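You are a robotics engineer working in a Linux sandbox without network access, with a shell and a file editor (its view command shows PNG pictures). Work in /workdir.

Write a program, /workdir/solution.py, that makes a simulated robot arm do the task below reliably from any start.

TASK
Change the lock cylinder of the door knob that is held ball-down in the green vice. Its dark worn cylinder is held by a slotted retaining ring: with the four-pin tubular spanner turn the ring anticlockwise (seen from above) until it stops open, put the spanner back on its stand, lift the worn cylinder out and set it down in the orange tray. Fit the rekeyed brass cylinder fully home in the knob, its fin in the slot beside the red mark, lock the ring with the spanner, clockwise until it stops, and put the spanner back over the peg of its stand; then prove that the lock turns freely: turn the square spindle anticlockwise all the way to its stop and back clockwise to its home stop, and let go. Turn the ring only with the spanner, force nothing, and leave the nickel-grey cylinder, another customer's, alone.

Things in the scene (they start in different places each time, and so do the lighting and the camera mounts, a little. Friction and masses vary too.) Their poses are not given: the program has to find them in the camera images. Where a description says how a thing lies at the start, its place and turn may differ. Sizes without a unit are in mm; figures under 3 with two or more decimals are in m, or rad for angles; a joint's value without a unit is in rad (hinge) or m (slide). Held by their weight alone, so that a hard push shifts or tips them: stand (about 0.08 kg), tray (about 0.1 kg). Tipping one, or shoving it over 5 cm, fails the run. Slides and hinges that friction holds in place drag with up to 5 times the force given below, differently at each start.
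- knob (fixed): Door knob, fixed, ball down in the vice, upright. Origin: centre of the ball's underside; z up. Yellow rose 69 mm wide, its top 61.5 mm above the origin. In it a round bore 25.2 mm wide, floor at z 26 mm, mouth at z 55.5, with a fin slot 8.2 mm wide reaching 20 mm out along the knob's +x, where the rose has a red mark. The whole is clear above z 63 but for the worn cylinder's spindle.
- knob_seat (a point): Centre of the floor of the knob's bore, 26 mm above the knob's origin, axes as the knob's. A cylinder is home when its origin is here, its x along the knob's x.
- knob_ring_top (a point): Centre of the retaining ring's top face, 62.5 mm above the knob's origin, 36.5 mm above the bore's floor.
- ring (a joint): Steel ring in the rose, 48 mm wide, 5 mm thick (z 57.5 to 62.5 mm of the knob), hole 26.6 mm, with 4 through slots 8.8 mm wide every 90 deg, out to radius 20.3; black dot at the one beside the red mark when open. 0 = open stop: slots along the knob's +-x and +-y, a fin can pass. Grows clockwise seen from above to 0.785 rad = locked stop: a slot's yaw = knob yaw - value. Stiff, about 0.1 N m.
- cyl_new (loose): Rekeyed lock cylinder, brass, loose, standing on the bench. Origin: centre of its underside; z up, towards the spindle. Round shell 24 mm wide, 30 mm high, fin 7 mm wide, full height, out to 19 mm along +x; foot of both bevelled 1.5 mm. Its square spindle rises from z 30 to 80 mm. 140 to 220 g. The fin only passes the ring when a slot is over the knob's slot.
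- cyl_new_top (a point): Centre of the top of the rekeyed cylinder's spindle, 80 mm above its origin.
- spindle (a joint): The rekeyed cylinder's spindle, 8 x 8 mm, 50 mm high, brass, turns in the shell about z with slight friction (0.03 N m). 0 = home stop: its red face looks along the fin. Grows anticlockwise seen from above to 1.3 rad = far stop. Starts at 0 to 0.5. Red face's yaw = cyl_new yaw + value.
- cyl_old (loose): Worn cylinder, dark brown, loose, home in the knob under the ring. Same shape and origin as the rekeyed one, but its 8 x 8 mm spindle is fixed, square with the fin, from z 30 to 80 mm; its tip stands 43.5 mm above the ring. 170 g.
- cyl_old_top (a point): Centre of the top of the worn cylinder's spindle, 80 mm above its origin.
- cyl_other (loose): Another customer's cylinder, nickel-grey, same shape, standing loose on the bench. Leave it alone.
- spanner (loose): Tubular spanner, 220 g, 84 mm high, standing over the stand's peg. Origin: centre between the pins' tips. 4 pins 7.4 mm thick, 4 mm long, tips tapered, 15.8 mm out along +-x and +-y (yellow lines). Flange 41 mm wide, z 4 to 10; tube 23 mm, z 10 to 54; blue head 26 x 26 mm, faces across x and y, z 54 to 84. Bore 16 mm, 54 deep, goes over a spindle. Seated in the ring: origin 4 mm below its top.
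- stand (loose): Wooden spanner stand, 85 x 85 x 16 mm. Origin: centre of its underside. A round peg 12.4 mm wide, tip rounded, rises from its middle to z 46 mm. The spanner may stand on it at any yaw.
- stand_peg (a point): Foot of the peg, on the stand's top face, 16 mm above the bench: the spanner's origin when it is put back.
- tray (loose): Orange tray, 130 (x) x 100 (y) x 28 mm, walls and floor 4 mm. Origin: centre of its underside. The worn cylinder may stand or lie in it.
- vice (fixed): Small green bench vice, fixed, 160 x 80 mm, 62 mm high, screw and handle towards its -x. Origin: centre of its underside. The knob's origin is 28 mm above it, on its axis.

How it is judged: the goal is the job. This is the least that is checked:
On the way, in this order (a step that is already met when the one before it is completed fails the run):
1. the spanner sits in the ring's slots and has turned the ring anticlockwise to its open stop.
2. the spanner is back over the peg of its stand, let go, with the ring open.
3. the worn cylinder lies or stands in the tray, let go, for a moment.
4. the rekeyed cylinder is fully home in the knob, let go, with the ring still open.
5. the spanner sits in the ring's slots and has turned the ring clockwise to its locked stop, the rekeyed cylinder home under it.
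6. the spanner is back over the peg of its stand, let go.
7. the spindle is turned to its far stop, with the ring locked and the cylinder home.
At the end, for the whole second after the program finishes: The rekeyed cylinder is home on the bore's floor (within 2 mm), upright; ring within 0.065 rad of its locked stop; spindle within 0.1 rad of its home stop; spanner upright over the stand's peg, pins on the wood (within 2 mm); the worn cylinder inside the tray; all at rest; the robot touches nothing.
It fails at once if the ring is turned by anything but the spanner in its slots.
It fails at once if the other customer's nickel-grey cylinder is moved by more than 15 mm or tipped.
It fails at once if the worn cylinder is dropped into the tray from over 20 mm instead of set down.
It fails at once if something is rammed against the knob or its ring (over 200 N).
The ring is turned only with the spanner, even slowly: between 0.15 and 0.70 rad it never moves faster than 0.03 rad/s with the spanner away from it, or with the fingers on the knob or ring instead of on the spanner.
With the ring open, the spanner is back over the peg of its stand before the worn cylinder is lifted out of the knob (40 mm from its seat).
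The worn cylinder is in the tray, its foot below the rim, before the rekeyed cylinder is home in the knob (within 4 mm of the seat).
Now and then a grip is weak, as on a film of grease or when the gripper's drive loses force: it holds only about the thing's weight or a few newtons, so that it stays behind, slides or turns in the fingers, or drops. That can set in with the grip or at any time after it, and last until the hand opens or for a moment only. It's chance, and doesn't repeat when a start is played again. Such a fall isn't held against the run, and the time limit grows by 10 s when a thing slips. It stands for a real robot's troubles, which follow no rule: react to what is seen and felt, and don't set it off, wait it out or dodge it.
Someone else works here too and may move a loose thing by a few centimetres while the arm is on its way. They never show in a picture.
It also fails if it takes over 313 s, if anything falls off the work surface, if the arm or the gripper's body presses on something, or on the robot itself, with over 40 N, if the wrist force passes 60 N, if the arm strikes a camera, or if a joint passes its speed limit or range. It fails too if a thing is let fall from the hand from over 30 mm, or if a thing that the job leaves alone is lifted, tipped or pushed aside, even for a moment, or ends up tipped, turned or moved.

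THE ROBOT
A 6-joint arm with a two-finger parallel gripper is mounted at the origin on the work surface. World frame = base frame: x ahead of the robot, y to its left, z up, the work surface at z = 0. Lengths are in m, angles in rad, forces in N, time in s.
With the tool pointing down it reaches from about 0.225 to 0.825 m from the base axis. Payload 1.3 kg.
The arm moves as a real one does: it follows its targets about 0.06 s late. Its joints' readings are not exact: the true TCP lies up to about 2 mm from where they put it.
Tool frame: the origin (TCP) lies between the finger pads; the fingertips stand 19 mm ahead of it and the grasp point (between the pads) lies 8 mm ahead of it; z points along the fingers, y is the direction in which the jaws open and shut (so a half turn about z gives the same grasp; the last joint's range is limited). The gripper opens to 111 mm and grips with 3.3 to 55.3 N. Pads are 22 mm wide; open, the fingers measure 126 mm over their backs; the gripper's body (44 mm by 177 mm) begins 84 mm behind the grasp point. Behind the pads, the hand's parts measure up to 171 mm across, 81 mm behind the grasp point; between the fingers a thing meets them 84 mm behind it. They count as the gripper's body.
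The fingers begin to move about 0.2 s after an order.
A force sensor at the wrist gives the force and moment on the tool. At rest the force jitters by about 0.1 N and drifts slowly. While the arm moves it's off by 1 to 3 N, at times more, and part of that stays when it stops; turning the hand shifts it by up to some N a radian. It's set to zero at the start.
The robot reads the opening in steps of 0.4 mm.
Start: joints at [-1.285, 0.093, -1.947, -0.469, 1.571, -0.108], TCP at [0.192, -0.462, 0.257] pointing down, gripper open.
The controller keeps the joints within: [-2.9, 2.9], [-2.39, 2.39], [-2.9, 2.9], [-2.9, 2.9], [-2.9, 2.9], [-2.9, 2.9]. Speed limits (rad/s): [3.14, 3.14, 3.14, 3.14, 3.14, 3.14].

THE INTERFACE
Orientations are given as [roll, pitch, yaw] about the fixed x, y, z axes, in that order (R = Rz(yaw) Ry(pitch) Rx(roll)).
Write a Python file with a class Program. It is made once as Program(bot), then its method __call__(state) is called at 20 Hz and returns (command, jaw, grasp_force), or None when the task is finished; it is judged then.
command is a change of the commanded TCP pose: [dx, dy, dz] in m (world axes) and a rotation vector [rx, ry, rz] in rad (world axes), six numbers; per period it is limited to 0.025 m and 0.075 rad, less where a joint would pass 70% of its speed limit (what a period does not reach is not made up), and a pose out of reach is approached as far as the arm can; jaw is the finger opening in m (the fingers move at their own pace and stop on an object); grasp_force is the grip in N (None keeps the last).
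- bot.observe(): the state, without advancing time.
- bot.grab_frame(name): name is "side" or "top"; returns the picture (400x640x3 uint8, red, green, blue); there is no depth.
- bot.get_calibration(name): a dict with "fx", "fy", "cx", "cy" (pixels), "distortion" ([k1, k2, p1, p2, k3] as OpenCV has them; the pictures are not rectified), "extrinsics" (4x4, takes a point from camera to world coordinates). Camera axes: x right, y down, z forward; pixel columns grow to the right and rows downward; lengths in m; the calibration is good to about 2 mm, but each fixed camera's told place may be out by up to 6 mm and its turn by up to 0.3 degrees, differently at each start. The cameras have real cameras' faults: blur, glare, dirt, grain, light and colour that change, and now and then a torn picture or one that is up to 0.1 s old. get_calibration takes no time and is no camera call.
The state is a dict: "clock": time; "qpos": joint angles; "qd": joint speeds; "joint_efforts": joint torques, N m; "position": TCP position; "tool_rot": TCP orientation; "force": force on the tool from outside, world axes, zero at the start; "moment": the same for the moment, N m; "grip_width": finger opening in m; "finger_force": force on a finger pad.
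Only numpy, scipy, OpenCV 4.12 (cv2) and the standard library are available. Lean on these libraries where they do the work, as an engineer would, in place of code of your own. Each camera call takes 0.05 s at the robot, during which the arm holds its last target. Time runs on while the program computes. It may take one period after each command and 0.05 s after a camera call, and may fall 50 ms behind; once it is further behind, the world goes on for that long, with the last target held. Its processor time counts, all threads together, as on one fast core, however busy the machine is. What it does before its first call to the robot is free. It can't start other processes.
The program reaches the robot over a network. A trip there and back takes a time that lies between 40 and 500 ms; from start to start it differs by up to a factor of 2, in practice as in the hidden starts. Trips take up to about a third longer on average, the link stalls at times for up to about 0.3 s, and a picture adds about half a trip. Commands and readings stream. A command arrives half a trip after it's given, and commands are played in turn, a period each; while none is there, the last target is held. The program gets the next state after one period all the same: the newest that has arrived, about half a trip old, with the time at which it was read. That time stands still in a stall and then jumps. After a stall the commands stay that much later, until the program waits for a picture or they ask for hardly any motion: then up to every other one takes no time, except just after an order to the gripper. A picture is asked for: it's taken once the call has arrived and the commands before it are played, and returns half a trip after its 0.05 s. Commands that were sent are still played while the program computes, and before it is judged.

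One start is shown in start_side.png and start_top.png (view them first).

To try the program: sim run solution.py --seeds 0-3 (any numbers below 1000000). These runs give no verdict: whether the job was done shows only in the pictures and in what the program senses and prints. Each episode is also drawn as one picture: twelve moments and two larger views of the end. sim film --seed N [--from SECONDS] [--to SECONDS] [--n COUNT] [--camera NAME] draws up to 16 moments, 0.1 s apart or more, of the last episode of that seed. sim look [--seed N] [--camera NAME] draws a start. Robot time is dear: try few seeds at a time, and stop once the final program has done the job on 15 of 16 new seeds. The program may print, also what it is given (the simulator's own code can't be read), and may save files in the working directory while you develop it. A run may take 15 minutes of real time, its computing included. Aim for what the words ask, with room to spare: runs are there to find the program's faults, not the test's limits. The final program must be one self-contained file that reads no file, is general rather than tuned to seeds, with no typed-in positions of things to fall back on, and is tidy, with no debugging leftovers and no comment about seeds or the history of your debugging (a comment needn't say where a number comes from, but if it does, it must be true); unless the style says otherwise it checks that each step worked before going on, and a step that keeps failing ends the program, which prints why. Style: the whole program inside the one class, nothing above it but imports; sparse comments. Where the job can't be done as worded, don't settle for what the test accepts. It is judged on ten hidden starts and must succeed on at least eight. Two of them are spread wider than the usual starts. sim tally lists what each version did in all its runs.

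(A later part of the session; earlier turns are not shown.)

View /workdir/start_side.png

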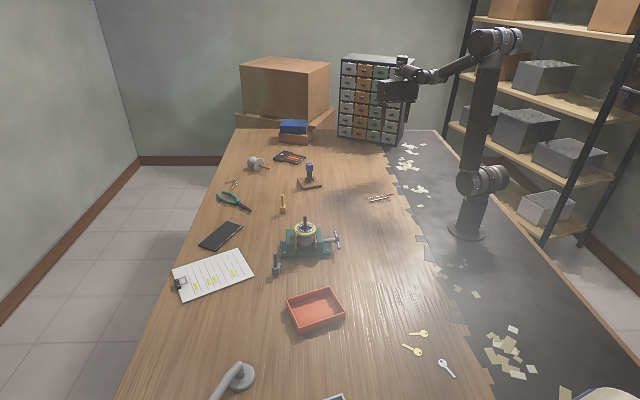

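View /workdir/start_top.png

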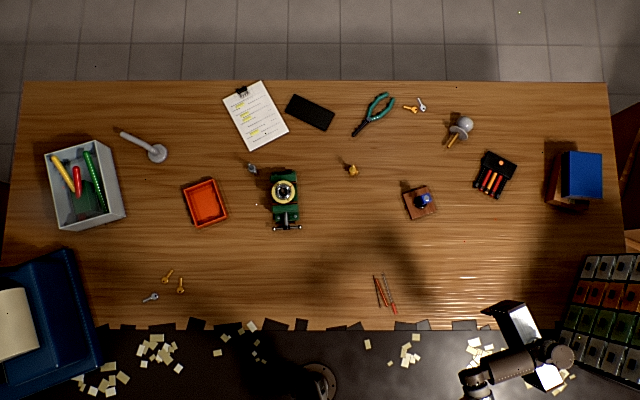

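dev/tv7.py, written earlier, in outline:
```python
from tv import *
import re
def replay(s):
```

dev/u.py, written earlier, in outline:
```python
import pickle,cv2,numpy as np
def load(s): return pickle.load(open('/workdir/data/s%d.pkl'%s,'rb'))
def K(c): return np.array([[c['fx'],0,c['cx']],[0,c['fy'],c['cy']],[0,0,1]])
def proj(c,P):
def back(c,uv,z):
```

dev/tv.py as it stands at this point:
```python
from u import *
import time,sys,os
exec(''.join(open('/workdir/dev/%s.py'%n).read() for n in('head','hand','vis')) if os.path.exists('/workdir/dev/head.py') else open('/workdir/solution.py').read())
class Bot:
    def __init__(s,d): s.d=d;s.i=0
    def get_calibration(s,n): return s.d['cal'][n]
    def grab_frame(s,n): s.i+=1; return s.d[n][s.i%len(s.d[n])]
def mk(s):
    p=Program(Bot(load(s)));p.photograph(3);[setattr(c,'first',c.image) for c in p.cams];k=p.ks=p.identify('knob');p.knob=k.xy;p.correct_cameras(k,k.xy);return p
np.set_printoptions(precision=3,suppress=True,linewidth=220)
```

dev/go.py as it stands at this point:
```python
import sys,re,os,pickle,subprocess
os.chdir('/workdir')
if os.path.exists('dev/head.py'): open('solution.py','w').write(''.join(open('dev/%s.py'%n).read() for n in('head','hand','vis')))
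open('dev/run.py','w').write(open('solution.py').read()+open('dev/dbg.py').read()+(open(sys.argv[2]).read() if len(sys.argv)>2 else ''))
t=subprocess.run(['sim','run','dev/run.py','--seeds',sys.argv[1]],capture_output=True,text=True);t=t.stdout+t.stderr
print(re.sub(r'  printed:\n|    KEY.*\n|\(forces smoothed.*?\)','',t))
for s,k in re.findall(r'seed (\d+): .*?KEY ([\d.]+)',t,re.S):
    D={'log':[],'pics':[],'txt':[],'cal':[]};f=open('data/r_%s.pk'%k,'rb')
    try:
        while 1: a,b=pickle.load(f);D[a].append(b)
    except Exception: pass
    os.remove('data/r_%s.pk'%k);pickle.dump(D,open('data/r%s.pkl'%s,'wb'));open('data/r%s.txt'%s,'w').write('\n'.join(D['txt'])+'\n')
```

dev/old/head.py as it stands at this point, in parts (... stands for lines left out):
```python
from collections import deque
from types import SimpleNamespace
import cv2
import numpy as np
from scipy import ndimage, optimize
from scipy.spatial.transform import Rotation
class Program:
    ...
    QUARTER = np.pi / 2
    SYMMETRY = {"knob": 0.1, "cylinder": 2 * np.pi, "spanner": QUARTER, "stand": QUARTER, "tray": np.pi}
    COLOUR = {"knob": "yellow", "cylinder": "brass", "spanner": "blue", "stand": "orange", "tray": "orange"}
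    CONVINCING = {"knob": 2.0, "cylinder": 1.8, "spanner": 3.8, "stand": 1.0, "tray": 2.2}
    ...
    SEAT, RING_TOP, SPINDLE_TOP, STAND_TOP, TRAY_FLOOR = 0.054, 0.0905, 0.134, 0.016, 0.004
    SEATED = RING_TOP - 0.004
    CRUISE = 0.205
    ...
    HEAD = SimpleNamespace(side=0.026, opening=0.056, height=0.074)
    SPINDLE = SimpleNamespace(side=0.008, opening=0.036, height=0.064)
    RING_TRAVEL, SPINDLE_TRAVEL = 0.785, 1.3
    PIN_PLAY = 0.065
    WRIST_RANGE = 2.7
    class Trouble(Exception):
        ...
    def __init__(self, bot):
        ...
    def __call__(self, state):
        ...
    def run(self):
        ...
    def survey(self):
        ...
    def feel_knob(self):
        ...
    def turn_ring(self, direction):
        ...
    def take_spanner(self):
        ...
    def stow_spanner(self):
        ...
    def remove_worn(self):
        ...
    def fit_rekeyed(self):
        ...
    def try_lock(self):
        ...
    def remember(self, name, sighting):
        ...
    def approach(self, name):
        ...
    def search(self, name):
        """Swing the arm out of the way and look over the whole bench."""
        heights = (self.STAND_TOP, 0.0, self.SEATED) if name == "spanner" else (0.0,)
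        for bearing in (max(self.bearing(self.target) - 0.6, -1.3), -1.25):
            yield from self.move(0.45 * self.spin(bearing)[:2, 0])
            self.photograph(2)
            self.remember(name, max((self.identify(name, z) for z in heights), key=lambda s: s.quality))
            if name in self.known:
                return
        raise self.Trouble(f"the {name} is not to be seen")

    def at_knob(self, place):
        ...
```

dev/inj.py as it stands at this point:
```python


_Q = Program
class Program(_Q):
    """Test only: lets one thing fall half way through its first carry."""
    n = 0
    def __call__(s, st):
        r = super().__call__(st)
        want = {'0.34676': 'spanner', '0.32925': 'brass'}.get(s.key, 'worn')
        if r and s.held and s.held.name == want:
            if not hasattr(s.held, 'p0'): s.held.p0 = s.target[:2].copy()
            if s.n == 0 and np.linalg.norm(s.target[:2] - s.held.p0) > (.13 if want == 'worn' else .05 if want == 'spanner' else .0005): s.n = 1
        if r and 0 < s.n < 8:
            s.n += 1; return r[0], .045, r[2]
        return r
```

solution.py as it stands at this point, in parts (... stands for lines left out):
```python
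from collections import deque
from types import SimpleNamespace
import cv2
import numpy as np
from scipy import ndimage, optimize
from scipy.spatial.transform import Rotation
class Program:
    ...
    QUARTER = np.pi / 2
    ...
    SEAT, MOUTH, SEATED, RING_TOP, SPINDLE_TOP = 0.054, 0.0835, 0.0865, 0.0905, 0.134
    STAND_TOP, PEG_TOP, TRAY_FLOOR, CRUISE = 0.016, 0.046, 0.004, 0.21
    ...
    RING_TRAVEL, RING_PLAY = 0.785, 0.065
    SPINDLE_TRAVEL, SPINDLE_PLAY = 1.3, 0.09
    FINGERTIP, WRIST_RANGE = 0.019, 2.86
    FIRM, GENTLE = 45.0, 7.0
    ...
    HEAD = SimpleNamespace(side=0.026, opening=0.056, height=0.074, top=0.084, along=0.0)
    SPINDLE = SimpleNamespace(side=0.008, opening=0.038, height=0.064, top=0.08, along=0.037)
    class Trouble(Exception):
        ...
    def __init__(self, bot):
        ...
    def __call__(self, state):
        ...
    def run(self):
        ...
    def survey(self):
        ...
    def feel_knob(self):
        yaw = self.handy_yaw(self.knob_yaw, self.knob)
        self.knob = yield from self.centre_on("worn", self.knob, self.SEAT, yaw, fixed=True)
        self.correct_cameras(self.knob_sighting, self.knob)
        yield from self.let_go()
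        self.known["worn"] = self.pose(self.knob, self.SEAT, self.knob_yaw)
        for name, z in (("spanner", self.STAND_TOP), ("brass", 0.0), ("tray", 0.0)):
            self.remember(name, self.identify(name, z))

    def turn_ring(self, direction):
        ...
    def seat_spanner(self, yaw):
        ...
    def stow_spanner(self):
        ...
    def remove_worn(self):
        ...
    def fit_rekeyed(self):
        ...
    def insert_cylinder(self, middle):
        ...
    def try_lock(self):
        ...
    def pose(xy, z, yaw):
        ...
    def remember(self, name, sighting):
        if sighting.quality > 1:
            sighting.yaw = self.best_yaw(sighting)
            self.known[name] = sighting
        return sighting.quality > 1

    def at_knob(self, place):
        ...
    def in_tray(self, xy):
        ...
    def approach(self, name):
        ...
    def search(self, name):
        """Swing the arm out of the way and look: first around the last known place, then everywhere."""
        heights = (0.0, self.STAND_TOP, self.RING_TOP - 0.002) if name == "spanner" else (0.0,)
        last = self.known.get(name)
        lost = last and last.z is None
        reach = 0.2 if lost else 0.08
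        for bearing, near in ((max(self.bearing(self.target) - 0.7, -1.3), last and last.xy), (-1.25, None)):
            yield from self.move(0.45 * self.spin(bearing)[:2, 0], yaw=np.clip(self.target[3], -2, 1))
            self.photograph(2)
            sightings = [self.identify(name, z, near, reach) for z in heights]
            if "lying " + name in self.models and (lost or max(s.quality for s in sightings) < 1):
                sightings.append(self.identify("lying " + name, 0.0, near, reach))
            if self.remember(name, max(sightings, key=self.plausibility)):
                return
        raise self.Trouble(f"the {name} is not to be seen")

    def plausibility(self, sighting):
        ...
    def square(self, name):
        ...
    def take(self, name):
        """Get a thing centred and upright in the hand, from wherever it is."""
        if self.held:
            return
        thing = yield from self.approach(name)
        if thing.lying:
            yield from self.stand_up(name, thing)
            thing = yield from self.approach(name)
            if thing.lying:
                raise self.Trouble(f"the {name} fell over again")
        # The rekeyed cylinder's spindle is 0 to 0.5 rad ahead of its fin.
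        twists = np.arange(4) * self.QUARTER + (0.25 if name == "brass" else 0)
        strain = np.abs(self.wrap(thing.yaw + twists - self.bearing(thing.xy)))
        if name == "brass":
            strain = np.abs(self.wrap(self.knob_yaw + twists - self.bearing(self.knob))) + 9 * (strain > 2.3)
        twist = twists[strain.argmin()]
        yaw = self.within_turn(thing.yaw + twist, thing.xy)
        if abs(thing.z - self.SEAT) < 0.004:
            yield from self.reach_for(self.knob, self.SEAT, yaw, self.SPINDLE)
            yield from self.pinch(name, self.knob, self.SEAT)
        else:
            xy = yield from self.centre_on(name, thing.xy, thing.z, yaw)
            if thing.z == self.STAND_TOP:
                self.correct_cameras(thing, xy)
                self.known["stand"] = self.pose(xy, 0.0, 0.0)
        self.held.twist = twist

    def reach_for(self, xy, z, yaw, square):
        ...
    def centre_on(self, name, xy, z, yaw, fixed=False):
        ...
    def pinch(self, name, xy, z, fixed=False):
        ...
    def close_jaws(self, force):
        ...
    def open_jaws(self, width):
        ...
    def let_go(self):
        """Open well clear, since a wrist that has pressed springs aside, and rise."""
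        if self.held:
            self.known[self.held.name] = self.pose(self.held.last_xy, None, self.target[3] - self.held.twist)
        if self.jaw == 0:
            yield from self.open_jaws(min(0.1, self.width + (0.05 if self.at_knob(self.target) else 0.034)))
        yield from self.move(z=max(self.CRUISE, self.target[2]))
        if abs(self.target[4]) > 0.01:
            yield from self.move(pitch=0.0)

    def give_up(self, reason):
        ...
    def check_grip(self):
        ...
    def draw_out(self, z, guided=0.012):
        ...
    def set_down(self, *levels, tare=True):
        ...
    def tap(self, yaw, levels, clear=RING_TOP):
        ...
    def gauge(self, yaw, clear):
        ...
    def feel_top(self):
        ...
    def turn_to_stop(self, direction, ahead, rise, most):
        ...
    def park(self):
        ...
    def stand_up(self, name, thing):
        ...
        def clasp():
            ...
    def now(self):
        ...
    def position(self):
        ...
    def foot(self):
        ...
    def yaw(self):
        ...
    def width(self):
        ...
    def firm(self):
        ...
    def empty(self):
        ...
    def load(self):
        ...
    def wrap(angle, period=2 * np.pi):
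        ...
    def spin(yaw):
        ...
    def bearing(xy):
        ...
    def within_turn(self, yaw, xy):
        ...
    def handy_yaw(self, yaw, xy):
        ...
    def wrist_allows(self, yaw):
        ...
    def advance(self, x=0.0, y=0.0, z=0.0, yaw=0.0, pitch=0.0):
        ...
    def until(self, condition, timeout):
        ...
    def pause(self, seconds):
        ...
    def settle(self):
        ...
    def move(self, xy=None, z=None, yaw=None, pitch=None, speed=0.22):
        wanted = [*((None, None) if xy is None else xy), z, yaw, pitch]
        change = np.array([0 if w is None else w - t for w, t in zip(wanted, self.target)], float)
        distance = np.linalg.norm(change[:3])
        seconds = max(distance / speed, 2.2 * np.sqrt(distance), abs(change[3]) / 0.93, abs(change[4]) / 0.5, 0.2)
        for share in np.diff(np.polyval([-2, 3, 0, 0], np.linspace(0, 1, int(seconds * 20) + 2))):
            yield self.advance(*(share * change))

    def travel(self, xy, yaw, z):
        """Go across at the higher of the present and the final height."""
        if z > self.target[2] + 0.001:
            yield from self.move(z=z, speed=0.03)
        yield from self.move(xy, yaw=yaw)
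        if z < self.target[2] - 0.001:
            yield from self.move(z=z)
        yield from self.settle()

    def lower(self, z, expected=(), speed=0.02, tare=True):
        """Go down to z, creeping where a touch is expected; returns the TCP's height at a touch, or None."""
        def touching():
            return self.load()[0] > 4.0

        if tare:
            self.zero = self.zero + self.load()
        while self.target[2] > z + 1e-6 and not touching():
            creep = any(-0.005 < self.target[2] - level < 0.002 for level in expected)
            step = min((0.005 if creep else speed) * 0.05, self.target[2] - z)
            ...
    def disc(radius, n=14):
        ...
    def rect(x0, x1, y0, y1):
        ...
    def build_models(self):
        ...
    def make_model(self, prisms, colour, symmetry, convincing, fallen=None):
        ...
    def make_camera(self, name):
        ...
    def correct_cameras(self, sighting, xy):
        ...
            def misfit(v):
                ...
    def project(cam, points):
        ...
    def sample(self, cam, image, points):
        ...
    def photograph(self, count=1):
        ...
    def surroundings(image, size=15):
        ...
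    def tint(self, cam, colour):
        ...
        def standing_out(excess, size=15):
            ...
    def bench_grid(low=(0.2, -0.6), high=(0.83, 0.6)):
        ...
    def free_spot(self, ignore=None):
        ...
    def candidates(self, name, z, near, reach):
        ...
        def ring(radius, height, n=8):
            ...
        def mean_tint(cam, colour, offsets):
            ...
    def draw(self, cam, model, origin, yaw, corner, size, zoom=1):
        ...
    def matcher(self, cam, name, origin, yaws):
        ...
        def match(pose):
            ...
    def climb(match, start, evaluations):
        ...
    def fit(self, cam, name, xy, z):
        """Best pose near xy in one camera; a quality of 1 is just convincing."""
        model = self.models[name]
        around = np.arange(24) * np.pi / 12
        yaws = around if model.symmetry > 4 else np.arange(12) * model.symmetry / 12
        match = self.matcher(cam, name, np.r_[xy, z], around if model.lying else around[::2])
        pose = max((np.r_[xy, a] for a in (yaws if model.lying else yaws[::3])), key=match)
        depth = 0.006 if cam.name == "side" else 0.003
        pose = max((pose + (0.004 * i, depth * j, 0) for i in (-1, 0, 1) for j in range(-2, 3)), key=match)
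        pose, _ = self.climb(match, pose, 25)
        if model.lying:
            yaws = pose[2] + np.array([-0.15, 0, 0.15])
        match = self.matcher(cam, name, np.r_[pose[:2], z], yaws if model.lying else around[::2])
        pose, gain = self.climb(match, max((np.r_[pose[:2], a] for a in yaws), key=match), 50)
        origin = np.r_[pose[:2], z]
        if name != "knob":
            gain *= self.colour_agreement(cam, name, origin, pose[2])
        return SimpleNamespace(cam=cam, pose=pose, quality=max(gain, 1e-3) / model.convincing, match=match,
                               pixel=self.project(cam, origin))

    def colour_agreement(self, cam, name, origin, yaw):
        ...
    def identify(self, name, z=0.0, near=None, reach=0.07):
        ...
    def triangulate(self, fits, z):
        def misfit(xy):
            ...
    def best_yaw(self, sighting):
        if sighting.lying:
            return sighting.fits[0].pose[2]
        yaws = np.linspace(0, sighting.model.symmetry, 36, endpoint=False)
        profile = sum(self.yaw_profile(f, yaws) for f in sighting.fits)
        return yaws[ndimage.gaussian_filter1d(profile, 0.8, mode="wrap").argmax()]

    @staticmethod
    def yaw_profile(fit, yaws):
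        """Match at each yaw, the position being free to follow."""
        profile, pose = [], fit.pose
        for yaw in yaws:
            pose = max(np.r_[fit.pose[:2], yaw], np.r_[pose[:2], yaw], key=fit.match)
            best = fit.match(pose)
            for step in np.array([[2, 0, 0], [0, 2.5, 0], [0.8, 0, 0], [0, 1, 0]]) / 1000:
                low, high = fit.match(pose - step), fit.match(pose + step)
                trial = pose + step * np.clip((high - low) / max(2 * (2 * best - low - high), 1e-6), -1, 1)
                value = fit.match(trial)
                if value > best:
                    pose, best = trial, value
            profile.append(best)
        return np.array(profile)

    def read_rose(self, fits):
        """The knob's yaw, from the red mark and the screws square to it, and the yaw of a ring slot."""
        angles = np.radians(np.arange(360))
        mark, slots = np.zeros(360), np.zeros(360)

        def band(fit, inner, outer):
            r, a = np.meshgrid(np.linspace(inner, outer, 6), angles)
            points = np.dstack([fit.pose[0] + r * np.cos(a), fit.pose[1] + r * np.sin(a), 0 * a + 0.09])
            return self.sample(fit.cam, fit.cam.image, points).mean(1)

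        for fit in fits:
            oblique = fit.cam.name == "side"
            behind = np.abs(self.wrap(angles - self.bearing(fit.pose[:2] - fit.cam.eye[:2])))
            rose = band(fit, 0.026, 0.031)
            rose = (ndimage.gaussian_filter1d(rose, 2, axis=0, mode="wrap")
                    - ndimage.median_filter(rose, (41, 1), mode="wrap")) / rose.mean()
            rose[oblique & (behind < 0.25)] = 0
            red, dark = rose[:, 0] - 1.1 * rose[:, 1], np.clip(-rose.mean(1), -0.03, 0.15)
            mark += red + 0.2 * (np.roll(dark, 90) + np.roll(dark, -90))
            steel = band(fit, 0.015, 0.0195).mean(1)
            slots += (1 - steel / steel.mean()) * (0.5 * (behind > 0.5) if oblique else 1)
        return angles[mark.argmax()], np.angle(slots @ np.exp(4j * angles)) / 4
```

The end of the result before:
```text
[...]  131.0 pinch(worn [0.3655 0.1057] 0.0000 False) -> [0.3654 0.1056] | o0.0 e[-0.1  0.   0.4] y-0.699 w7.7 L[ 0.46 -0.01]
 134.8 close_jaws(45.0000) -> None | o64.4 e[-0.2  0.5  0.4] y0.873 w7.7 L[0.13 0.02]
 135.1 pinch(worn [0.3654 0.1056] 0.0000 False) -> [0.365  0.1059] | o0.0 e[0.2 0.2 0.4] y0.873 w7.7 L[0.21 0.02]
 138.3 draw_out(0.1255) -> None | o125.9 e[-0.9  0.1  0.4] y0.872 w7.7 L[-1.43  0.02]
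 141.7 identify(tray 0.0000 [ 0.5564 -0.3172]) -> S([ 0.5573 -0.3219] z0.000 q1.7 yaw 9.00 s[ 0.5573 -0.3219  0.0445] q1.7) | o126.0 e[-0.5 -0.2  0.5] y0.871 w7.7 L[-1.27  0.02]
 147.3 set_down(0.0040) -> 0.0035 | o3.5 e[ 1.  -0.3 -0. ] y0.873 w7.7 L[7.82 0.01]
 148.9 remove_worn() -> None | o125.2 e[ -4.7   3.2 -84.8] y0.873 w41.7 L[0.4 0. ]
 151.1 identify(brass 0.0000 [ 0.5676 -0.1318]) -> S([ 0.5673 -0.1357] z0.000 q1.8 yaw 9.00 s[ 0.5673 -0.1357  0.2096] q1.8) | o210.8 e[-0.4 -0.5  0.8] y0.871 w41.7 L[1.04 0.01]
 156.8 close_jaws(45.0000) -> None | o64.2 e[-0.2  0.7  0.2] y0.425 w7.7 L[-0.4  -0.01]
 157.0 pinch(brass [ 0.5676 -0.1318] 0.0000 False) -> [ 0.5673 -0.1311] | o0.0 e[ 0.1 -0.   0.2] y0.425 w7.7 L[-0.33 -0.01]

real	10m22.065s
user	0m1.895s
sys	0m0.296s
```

```bash
cd /workdir; sed -n '18,62p' data/r1.txt | cut -c1-200; python3 dev/pl.py data/r1.pkl 108 147; sim film --seed 7 --from 90 --to 122 --n 12
```

View /workdir/pics/p.png

View /workdir/pics/film_29_1.png

```text
  30.7 close_jaws(45.0000) -> None | o90.4 e[-0.1  0.1  0.4] y2.007 w25.9 L[0.35 0.01]
  30.9 pinch(spanner [0.5438 0.2964] 0.0160 False) -> [0.5438 0.2964] | o16.0 e[-0.   0.1  0.4] y2.007 w25.9 L[0.35 0.01]
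  34.5 close_jaws(45.0000) -> None | o90.3 e[-0.2  0.3  0.3] y0.436 w25.9 L[0.03 0.01]
  34.7 pinch(spanner [0.5438 0.2964] 0.0160 False) -> [0.5436 0.2966] | o16.0 e[-0.1  0.   0.3] y0.437 w25.9 L[0.17 0.02]
  36.5 draw_out(0.1540) -> None | o154.4 e[-1.   0.1  0.4] y0.437 w25.9 L[-1.88  0.02]
  44.7 set_down(0.0905 0.0865) -> 0.0865 | o86.5 e[ 1. -0. -0.] y-0.790 w25.9 L[ 8.09 -0.01]
  50.5 turn_to_stop(1 0.7153 0.2500 0.7500) -> (True, np.float64(-0.027469456804405698)) | o86.5 e[ 1.  -0.3 -0.1] y-0.026 w25.9 L[ 9.4  -0.53]
  50.8 turn_ring(1) -> None | o86.5 e[ 1.  -0.3 -0.1] y-0.017 w25.9 L[ 9.53 -0.68]
  52.3 draw_out(0.1540) -> None | o152.3 e[-1.5  0.2 -1.7] y-0.094 w25.9 L[0.63 0.02]
  55.0 identify(stand 0.0000 [0.5436 0.2966]) -> S([0.541 0.295] z0.000 q5.0 yaw 9.00 s[0.5413 0.294  1.3242] q3.0 t[ 0.54    0.2967 -0.0676] q2.0) | o154.5 e[-0.2  0.5  0.5] y-0.093 w25.9 L[-0.39  0.
  60.3 set_down(0.0160) -> 0.0159 | o15.9 e[ 1.1  0.8 -0.1] y-0.092 w25.9 L[ 8.36 -0.01]
  63.0 identify(spanner 0.0160 [0.5436 0.2966]) -> S([0.545  0.2974] z0.016 q3.0 yaw 9.00 s[0.5451 0.2972 1.4752] q1.8 t[0.5449 0.2977 1.3525] q1.2) | o210.8 e[-0.4  0.4  0.8] y-0.092 w59.8 L[ 2.11 -0
  63.0 stow_spanner() -> None | o210.8 e[-0.4  0.4  0.8] y-0.092 w59.8 L[ 2.11 -0.01]
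  69.3 close_jaws(45.0000) -> None | o118.3 e[-0.3  0.4  0.3] y-0.139 w7.7 L[-0.19  0.01]
  69.5 pinch(worn [ 0.596  -0.0565] 0.0540) -> [ 0.596  -0.0562] | o54.0 e[-0.3  0.1  0.3] y-0.139 w7.7 L[-0.17 -0.  ]
  72.3 draw_out(0.1255) -> None | o126.6 e[-0.2  0.3  1.1] y-0.140 w7.7 L[-1.46  0.  ]
  74.2 identify(tray 0.0000 [ 0.5545 -0.2589]) -> S([ 0.5544 -0.2594] z0.000 q1.8 yaw 9.00 s[ 0.5544 -0.2594 -0.0481] q1.8) | o126.0 e[1.2 3.3 0.5] y-0.135 w7.7 L[-1.88  0.01]
  79.4 set_down(0.0040) -> 0.0038 | o3.8 e[ 1.3 -0.5 -0. ] y-0.140 w7.7 L[7.92 0.  ]
  81.0 remove_worn() -> None | o172.8 e[ -2.9   1.9 -37.2] y-0.140 w41.7 L[0.1 0. ]
  82.8 identify(brass 0.0000 [ 0.6983 -0.129 ]) -> S([ 0.7027 -0.1341] z0.000 q1.4 yaw 9.00 s[ 0.7027 -0.1341  2.3562] q1.4) | o210.5 e[-0.3  0.1  0.5] y-0.140 w41.7 L[1.18 0.  ]
  88.7 close_jaws(45.0000) -> None | o64.3 e[-0.8 -2.2  0.3] y0.770 w7.7 L[0.45 0.02]
  89.0 pinch(brass [ 0.6983 -0.129 ] 0.0000 False) -> [ 0.699  -0.1298] | o0.0 e[-1.5 -1.4  0.3] y0.770 w7.7 L[0.42 0.01]
  92.1 close_jaws(45.0000) -> None | o64.4 e[-0.2  0.   0.4] y-0.798 w7.7 L[-0.22 -0.03]
  92.4 pinch(brass [ 0.699  -0.1298] 0.0000 False) -> [ 0.6989 -0.1299] | o0.0 e[-0.1  0.1  0.4] y-0.798 w7.7 L[-0.16 -0.02]
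  94.1 draw_out(0.1255) -> None | o126.6 e[-0.4  0.9  1.1] y-0.797 w7.7 L[-1.55 -0.02]
 100.8 set_down(0.0905 0.0835 0.0540) -> 0.0832 | o83.2 e[ 1.4  1.4 -0.2] y0.329 w7.7 L[ 9.57 -0.03]
 105.5 set_down(0.0905 0.0835 0.0540) -> 0.0833 | o83.3 e[ 1.5  0.4 -0.2] y0.260 w7.7 L[ 9.52 -0.02]
 115.8 set_down(0.0905 0.0835 0.0540) -> 0.0541 | o54.1 e[ 1.  -0.3 -0.1] y-2.843 w7.7 L[ 9.97 -0.1 ]
 117.4 fit_rekeyed() -> None | o173.3 e[ -0.5   1.5 -36.7] y-2.842 w57.9 L[ 1.65 -0.01]
 120.0 identify(spanner 0.0160 [0.5436 0.2966]) -> S([0.5452 0.2986] z0.016 q2.6 yaw 9.00 s[0.5449 0.2974 1.4622] q1.7 t[0.5468 0.3021 1.1575] q0.9) | o210.5 e[  14.7 -102.2    0.5] y-2.677 w57.9 L[ 2
 130.1 close_jaws(45.0000) -> None | o90.3 e[  14.7 -102.4    0.3] y1.645 w0.4 L[-0.44  0.02]
 131.6 pinch(spanner [0.5436 0.2966] 0.0160 False) -> TROUBLE the fingers did not get a square grip on the spanner | o168.0 e[  12.5 -103.4  -42. ] y1.644 w34.4 L[0.44 0.01]
 131.6 turn_ring(-1) -> TROUBLE the fingers did not get a square grip on the spanner | o168.0 e[  12.5 -103.4  -42. ] y1.644 w34.4 L[0.44 0.01]
 133.4 identify(spanner 0.0000 [0.5436 0.2966] 0.2000) -> S([0.5438 0.2801] z0.000 q1.8 yaw 9.00 s[0.5438 0.2801 1.463 ] q1.8) | o212.0 e[ 19.8 -77.8   2. ] y1.191 w34.4 L[0.27 0.02]
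 133.4 identify(spanner 0.0160 [0.5436 0.2966] 0.2000) -> S([0.5452 0.2972] z0.016 q3.5 yaw 9.00 s[0.5451 0.2972 1.4763] q1.8 t[ 0.5453  0.2971 -0.0133] q1.7) | o212.0 e[ 19.8 -77.8   2. ] y1.191 w34.
 133.4 identify(spanner 0.0885 [0.5436 0.2966] 0.2000) -> S([0.5319 0.2771] z0.088 q1.6 yaw 9.00 t[ 0.5319  0.2771 -0.0286] q1.6) | o212.0 e[ 19.8 -77.8   2. ] y1.191 w34.4 L[0.27 0.02]
 133.4 identify(lying spanner 0.0000 [0.5436 0.2966] 0.2000) -> S([0.5391 0.2234] z0.000 q1.0 yaw 9.00 s[0.5391 0.2234 4.5999] q1.0) | o212.0 e[ 19.8 -77.8   2. ] y1.191 w34.4 L[0.27 0.02]
 133.4 best_yaw() -> 1.4835 | o212.0 e[ 19.8 -77.8   2. ] y1.191 w34.4 L[0.27 0.02]
 133.4 search(spanner) -> None | o212.0 e[ 19.8 -77.8   2. ] y1.191 w34.4 L[0.27 0.02]
 138.8 identify(spanner 0.0160 [0.5452 0.2972]) -> S([0.5451 0.2973] z0.016 q1.7 yaw 9.00 s[0.5451 0.2973 1.4762] q1.7) | o210.6 e[  14.6 -101.8    0.6] y1.167 w34.4 L[-0.8   0.02]
 144.8 close_jaws(45.0000) -> None | o90.4 e[  14.8 -102.6    0.4] y1.649 w0.4 L[ 0.06 -0.  ]
 146.3 pinch(spanner [0.5452 0.2972] 0.0160 False) -> TROUBLE the fingers did not get a square grip on the spanner | o166.2 e[  12.4 -103.4  -43.8] y1.649 w34.4 L[ 0.18 -0.  ]
 146.3 turn_ring(-1) -> TROUBLE the fingers did not get a square grip on the spanner | o166.2 e[  12.4 -103.4  -43.8] y1.649 w34.4 L[ 0.18 -0.  ]
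 148.2 identify(spanner 0.0000 [0.5452 0.2972] 0.2000) -> S([0.5436 0.2799] z0.000 q1.8 yaw 9.00 s[0.5436 0.2799 1.4509] q1.8) | o211.9 e[ 19.2 -79.5   1.9] y1.192 w34.4 L[0.57 0.01]
 148.2 identify(spanner 0.0160 [0.5452 0.2972] 0.2000) -> S([0.5452 0.2972] z0.016 q3.5 yaw 9.00 s[0.5451 0.2972 1.4769] q1.8 t[ 0.5454  0.2972 -0.0009] q1.7) | o211.9 e[ 19.2 -79.5   1.9] y1.192 w34.
picture: /workdir/pics/part_0_7.png
```

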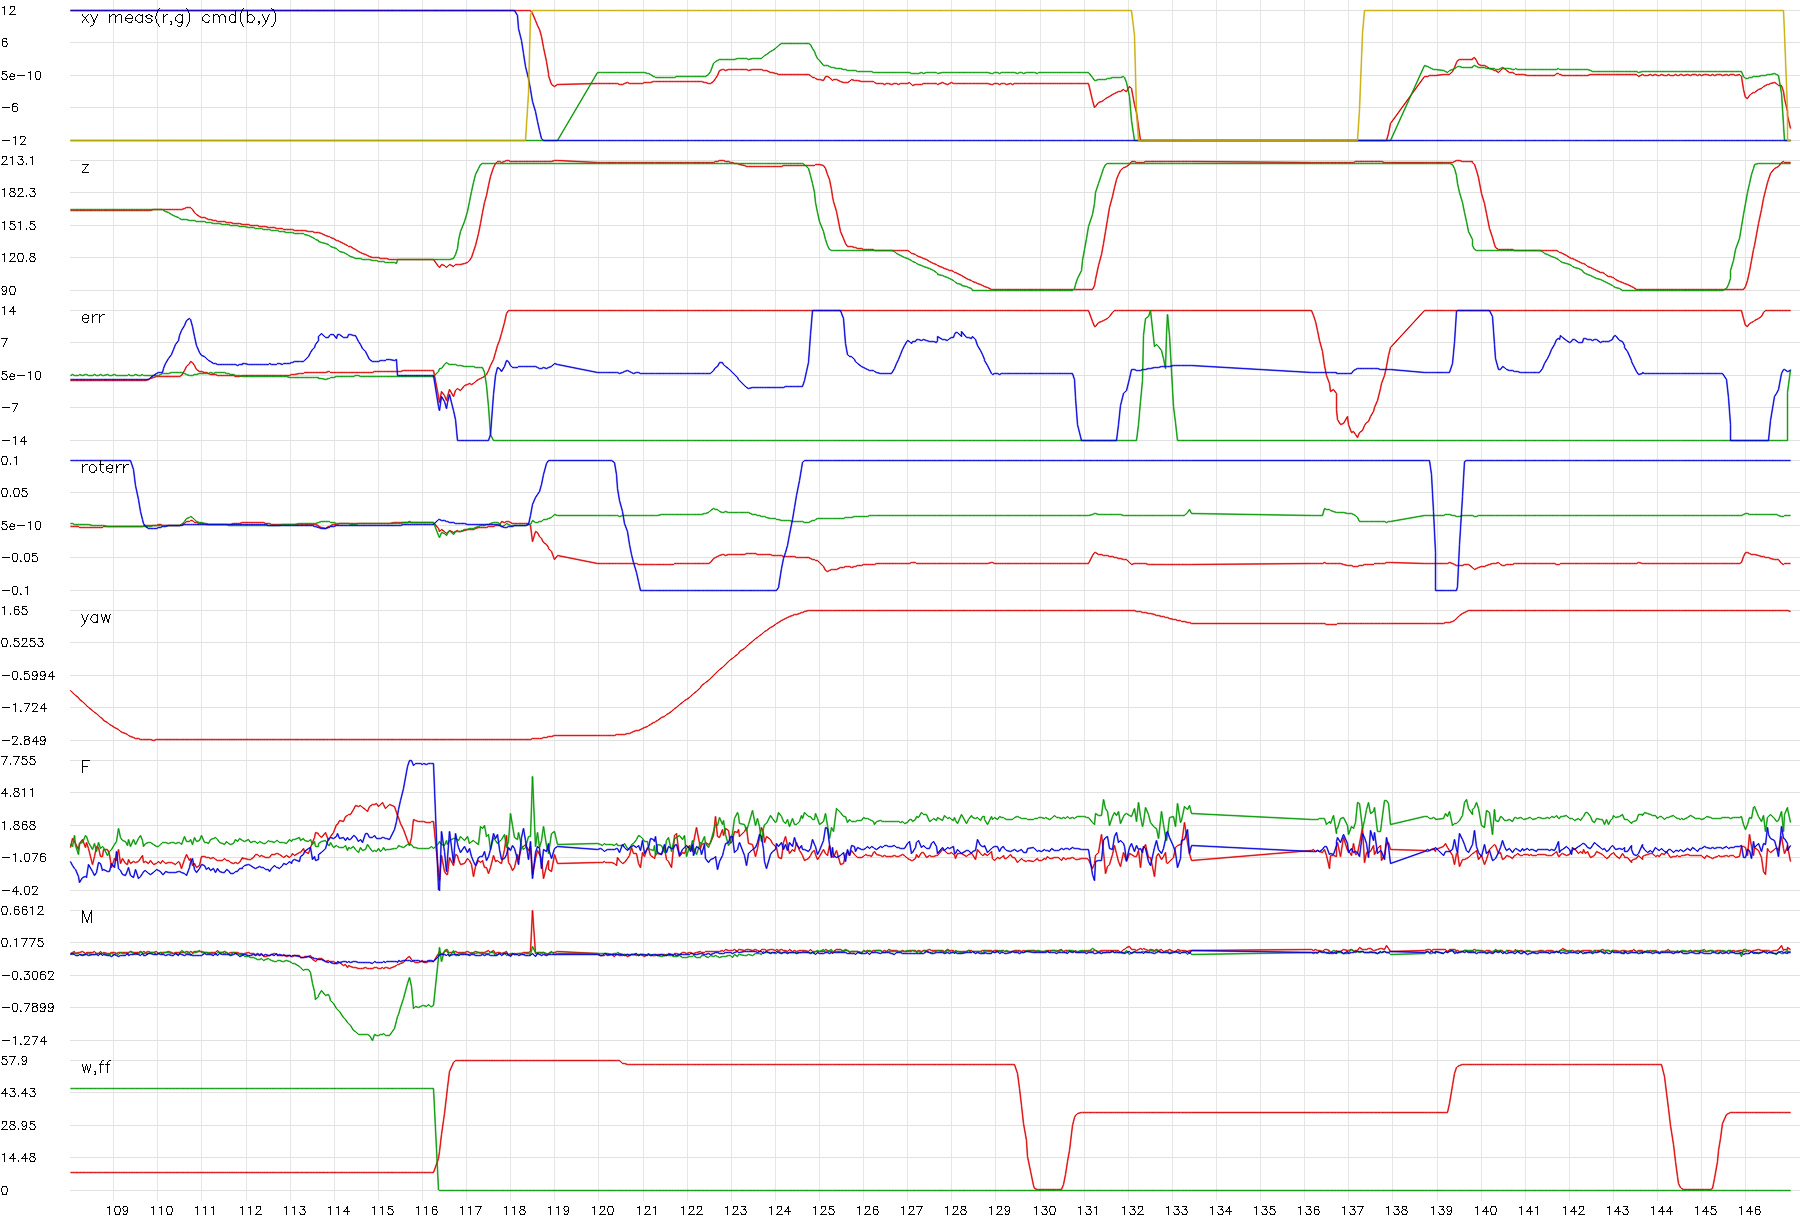

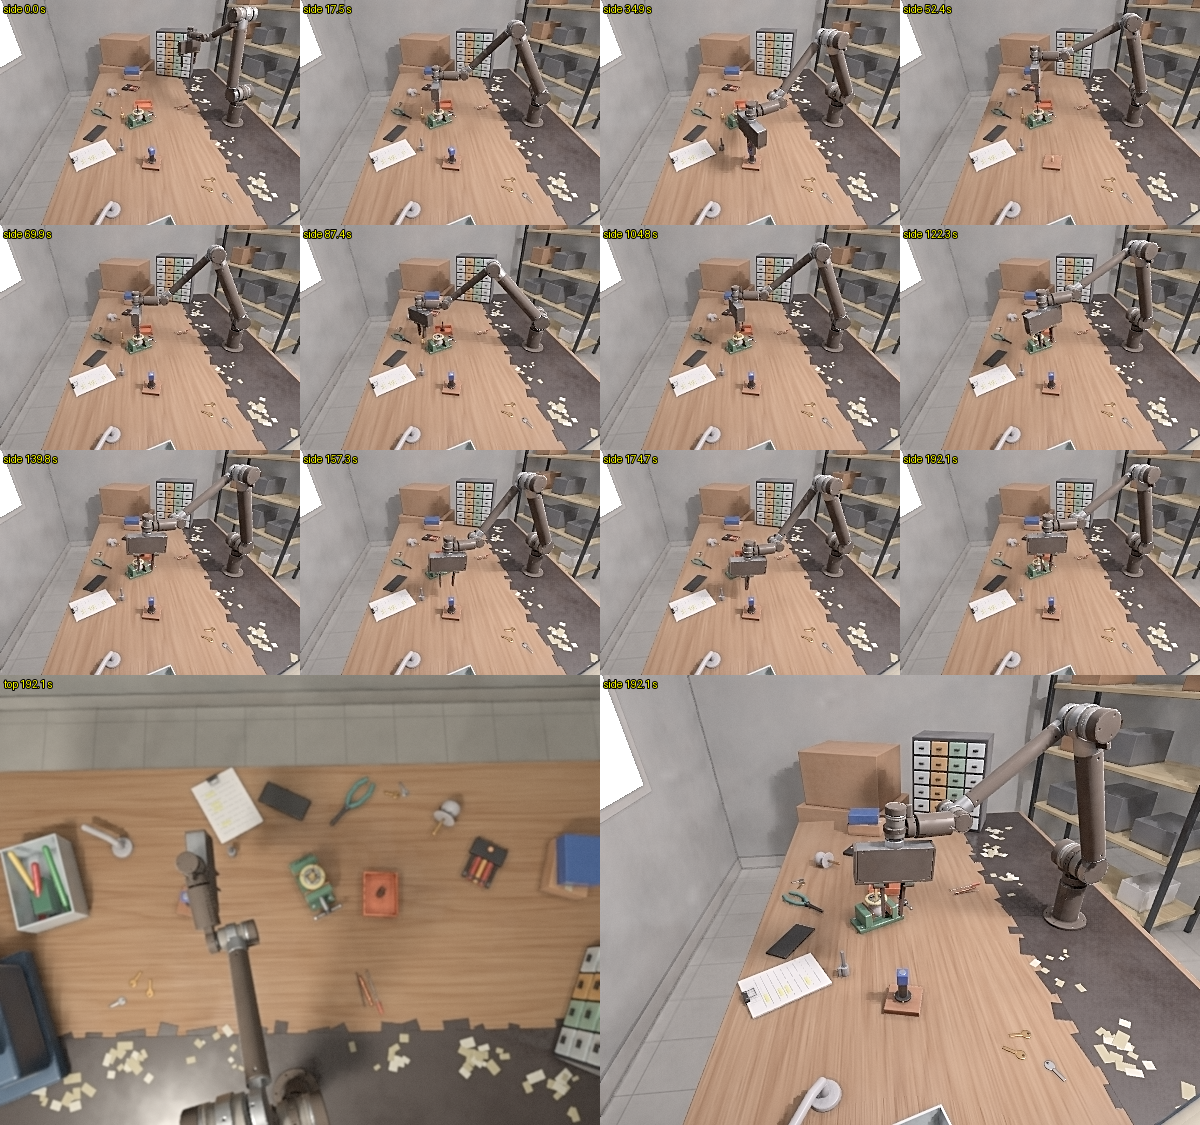

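```bash
cd /workdir; grep -E "identify.brass|best_yaw" data/r1.txt | head -3| cut -c1-200; python3 - <<'E'
s=open('solution.py').read()
s=s.replace('''        wanted = [*((None, None)''','''        if yaw is None and xy is not None and np.linalg.norm(xy - self.target[:2]) > 0.01:
            yaw = np.clip(self.target[3], self.bearing(xy) - 2, self.bearing(xy) + 2)
        wanted = [*((None, None)''')
s=s.replace("0.45 * self.spin(bearing)[:2, 0], yaw=np.clip(self.target[3], -2, 1))","0.45 * self.spin(bearing)[:2, 0])")
s=s.replace('''        yield from self.move(xy, yaw=yaw)
        if z < self.target[2] - 0.001:
            yield from self.move(z=z)
        yield from self.settle()
''','''        yield from self.move(xy, yaw=yaw)
        if z < self.target[2] - 0.001:
            yield from self.move(z=z)
        yield from self.settle()
        if np.linalg.norm(self.position - self.target[:3]) > 0.015:
            # The controller has dropped part of a motion: count afresh from where the arm is.
            self.target = np.r_[self.position, self.yaw, 0]
            level = Rotation.from_euler("xyz", [np.pi, 0, self.target[3]])
            tilt = (level * Rotation.from_euler("xyz", self.readings[-1]["tool_rot"]).inv()).as_rotvec()
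            yield from [np.r_[0, 0, 0, tilt / 10]] * 10
            yield from self.move(z=max(z, self.CRUISE))
            yield from self.move(xy, yaw=yaw)
            yield from self.move(z=z)
            yield from self.settle()
''')
s=s.replace('''            yield from self.open_jaws(min(0.1, self.width + (0.05 if self.at_knob(self.target) else 0.034)))
''','''            self.jaw = min(0.1, self.width + (0.05 if self.at_knob(self.target) else 0.034))
            for rise in (0, 0, 0, 0.001, 0.002, 0.002):
                yield self.advance(z=rise)
            yield from self.open_jaws(self.jaw)
''').replace("springs aside, and rise.","springs aside and down, and rise.")
s=s.replace('''        pose, gain = self.climb(match, max((np.r_[pose[:2], a] for a in yaws), key=match), 50)
''','''        if name == "brass":
            pose = max(self.yaw_profile(match, pose, yaws[::2]), key=lambda entry: entry[1])[0]
            match = self.matcher(cam, name, np.r_[pose[:2], z], around[::2])
        pose, gain = self.climb(match, max((np.r_[pose[:2], a] for a in yaws), key=match), 50)
''')
s=s.replace("profile = sum(self.yaw_profile(f, yaws) for f in sighting.fits)","profile = np.sum([[gain for _, gain in self.yaw_profile(f.match, f.pose, yaws)] for f in sighting.fits], 0)")
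a=s.index("    def yaw_profile");b=s.index("    def read_rose")
s=s[:a]+'''    def yaw_profile(match, start, yaws):
        """Best pose and its match at each yaw, the position being free to follow."""
        pose = start
        for yaw in yaws:
            pose = max(np.r_[start[:2], yaw], np.r_[pose[:2], yaw], key=match)
            best = match(pose)
            for step in np.array([[3, 0, 0], [0, 3, 0], [1.2, 0, 0], [0, 1.2, 0]]) / 1000:
                low, high = match(pose - step), match(pose + step)
                trial = pose + step * np.clip((high - low) / max(2 * (2 * best - low - high), 1e-6), -1, 1)
                value = match(trial)
                if value > best:
                    pose, best = trial, value
            yield pose, best

'''+s[b:]
open('solution.py','w').write(s)
E
cat > dev/tv8.py <<'E'
from tv7 import *
from multiprocessing import Pool
T=[25,140,220,62,300,350,330,12,325,188,30,0,325,172,290,250]
def job(s):
    p=mk(s) if s<16 else replay(s-16)[0];s%=16;c=p.identify('brass');o=[];t=time.process_time()
    for d in p.disc(.005,6):
        x=p.identify('brass',0,c.xy+d,0);o.append('%4d/%.1f'%(np.degrees(p.wrap(p.best_yaw(x)-np.radians(T[s]))),x.quality))
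    return s,*o,round((time.process_time()-t)/6,2)
with Pool(4) as P:
    for r in P.imap(job,list(range(16))+[16,17,18,20,21,23]): print(*r)
E
OMP_NUM_THREADS=1 python3 dev/tv8.py
```

View /workdir/pics/part_0_7.png

```text
  20.1 best_yaw() -> 0.4363 | o166.1 e[ -4.3   2.1 -43.9] y-0.139 w57.9 L[ 0.11 -0.01]
  20.1 identify(brass 0.0000) -> S([ 0.6983 -0.1289] z0.000 q2.7 yaw 9.00 t[ 0.696  -0.1281  5.093 ] q1.5 s[ 0.7028 -0.1351  2.3939] q1.2) | o166.1 e[ -4.3   2.1 -43.9] y-0.139 w57.9 L[ 0.11 -0.01]
  20.1 best_yaw() -> 5.2360 | o166.1 e[ -4.3   2.1 -43.9] y-0.139 w57.9 L[ 0.11 -0.01]
0   -4/3.8   -4/3.8   -4/3.8   -4/3.8   -4/3.8   -4/3.9 0.5
1   -9/3.0   -9/3.0   -9/3.1   -9/3.1   -9/3.0   -9/3.1 0.42
2    0/2.8    0/2.8    0/2.8    0/2.8    0/2.8    0/2.8 0.4
3   -2/3.2   -2/3.1   -2/3.2   -2/3.2   -2/3.2   -2/3.1 0.46
4  -10/2.8  -10/2.8  -10/2.8  -10/2.8  -10/2.9  -10/2.8 0.5
5    0/3.4    0/3.5    0/3.5    0/3.5    0/3.5    0/3.6 0.41
6    0/3.4    0/3.3    0/3.3    0/3.4    0/3.3    0/3.3 0.49
7   -2/3.4   -2/3.4   -2/3.4   -2/3.4   -2/3.4   -2/3.4 0.51
8   -4/2.5   -4/2.6   -4/2.6   -4/2.5   -4/2.5   -4/2.5 0.49
9   -8/2.9   -8/2.9   -8/2.9   -8/2.9   -8/2.9   -8/2.9 0.47
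10   -9/4.2    0/4.2    0/4.2   -9/4.3   -9/4.2   -9/4.2 0.5
11 -120/1.2 -120/1.2 -120/1.1 -120/1.1 -120/1.1 -120/1.1 0.35
12   -4/3.3    4/3.3   -4/3.3    4/3.3    4/3.3    4/3.3 0.38
13   -2/3.1   -2/3.1   -2/3.1   -2/3.1   -2/3.0   -2/3.0 0.42
14    9/3.3    9/3.3    9/3.2    9/3.2    9/3.3    9/3.3 0.44
15  -10/1.5  -10/1.5  -10/1.5  -10/1.5  -10/1.5  -10/1.5 0.31
0   -4/3.7   -4/3.9   -4/3.9   -4/3.8   -4/3.8   -4/3.9 0.46
1   -9/3.1   -9/3.1  160/2.7  160/2.7   -9/3.1   -9/3.0 0.52
2    0/2.8    0/2.8    0/2.8    0/2.8    0/2.8    0/2.8 0.44
4  -10/2.8  -10/2.8  -10/2.8  -10/2.8  -10/2.8  -10/2.8 0.49
5    0/4.0    0/4.0    0/4.0    0/4.0    0/4.0    0/3.7 0.49
7   -2/3.3   -2/3.3   -2/3.4   -2/3.3   -2/3.3   -2/3.3 0.44
```

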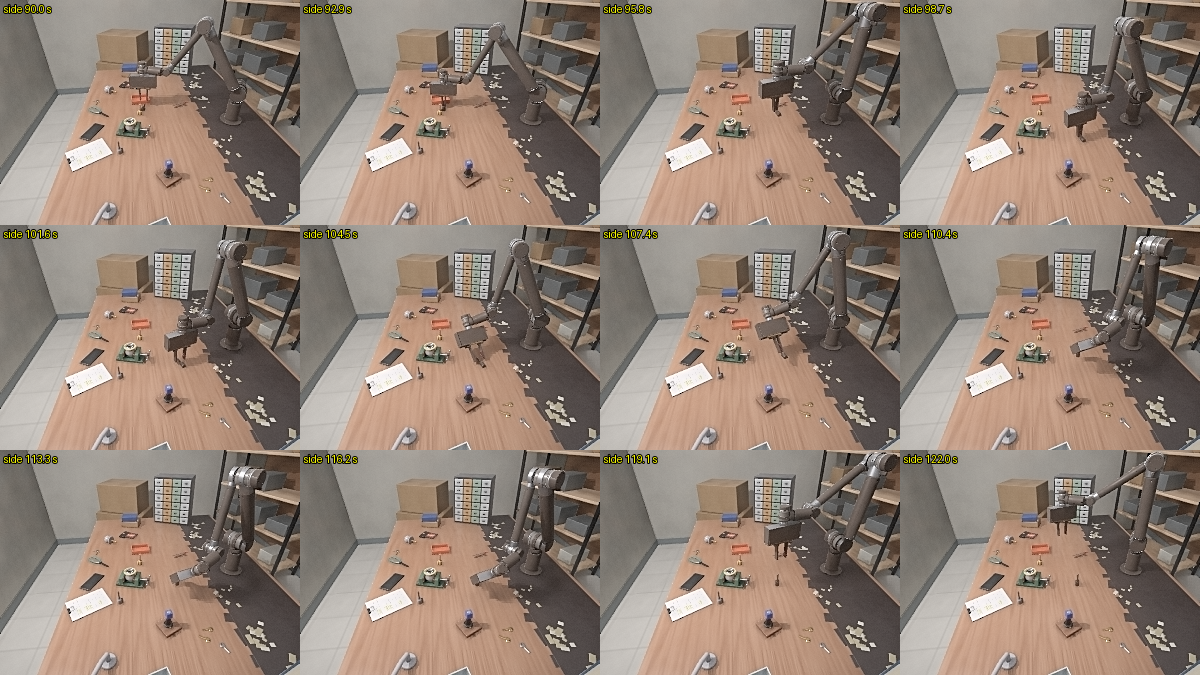

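```bash
cd /workdir; python3 - <<'E'
s=open('solution.py').read()
s=s.replace('''        if sighting.quality > 1:
            sighting.yaw''','''        if name == "brass" and sighting.fits and not sighting.lying:
            others = [self.identify(name, sighting.z, sighting.xy + d, reach=0) for d in self.disc(0.005, 4)]
            sighting = max([sighting] + others, key=lambda s: s.quality)
        if sighting.quality > 1:
            sighting.yaw''')
s=s.replace('''        self.correct_cameras(self.knob_sighting, self.knob)
''','''        self.knob_yaw += self.wrap(self.yaw - self.knob_yaw, self.QUARTER)
        self.correct_cameras(self.knob_sighting, self.knob)
''')
open('solution.py','w').write(s)
import sys;sys.path.insert(0,'dev');from u import *
k='%.5f'%load(6)['cal']['top']['extrinsics'][0][3]
s=open('dev/inj.py').read().replace("{'0.34676': 'spanner', '0.32925': 'brass'}.get(s.key, 'worn')","{'%s': 'brass'}.get(s.key)"%k).replace("else .0005","else .02")
open('dev/inj.py','w').write(s)
from tv import *
for s in range(16):
    p=Program(Bot(load(s)));p.photograph(3);F=p.identify('knob').fits;print(s,[round(float(np.degrees(p.read_rose(f)[0]))) for f in(F,F[:1],F[-1:])],end='; ')
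E
time python3 dev/go.py 6,9,11,15 dev/inj.py
```

```text
0 [53, 53, 53]; 1 [351, 348, 352]; 2 [178, 178, 176]; 3 [242, 242, 243]; 4 [219, 217, 220]; 5 [187, 187, 191]; 6 [292, 294, 291]; 7 [100, 100, 100]; 8 [330, 331, 329]; 9 [168, 170, 166]; 10 [101, 100, 102]; 11 [200, 200, 22]; 12 [202, 201, 204]; 13 [170, 170, 174]; 14 [99, 99, 99]; 15 [278, 277, 280]; seed 6: ran (239.12 s, 3.92 s of it while the program computed)
  peaks : {'wrist_N': 12.44, 'joint_speed': 0.51}
    93 s, fit the rekeyed cylinder: the brass slipped out of the fingers
    Cylinder changed and lock proved after 238 s.
seed 9: ran (220.92 s, 2.63 s of it while the program computed)
  peaks : {'wrist_N': 16.78, 'joint_speed': 0.65}; upsets: ['tray was moved 22 mm at 8.6 s']
    154 s, lock the ring: the spanner slides in the fingers
    Cylinder changed and lock proved after 219 s.
seed 11: ran (241.02 s, 8.72 s of it while the program computed)
  peaks : {'wrist_N': 16.19, 'joint_speed': 0.54}
    115 s, fit the rekeyed cylinder: the fingers did not get hold of the fallen brass
    132 s, fit the rekeyed cylinder: the fingers did not get hold of the fallen brass
    Cylinder changed and lock proved after 239 s.
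seed 15: ran (281.93 s, 3.01 s of it while the program computed)
  peaks : {'wrist_N': 16.98, 'joint_speed': 0.45}
    185 s, lock the ring: the pins did not find the slots
    210 s, lock the ring: the fingers did not get a square grip on the spanner
    233 s, lock the ring: the fingers did not get a square grip on the spanner
    256 s, lock the ring: the fingers did not get a square grip on the spanner
    280 s, lock the ring: the fingers did not get a square grip on the spanner
    Stopped: could not lock the ring.
seed 6 drawn, picture: /workdir/pics/film_33_6.png
seed 9 drawn, picture: /workdir/pics/film_33_9.png
seed 11 drawn, picture: /workdir/pics/film_33_11.png
seed 15 drawn, picture: /workdir/pics/film_33_15.png
4 run


real	15m18.575s
user	0m2.540s
sys	0m0.277s
```

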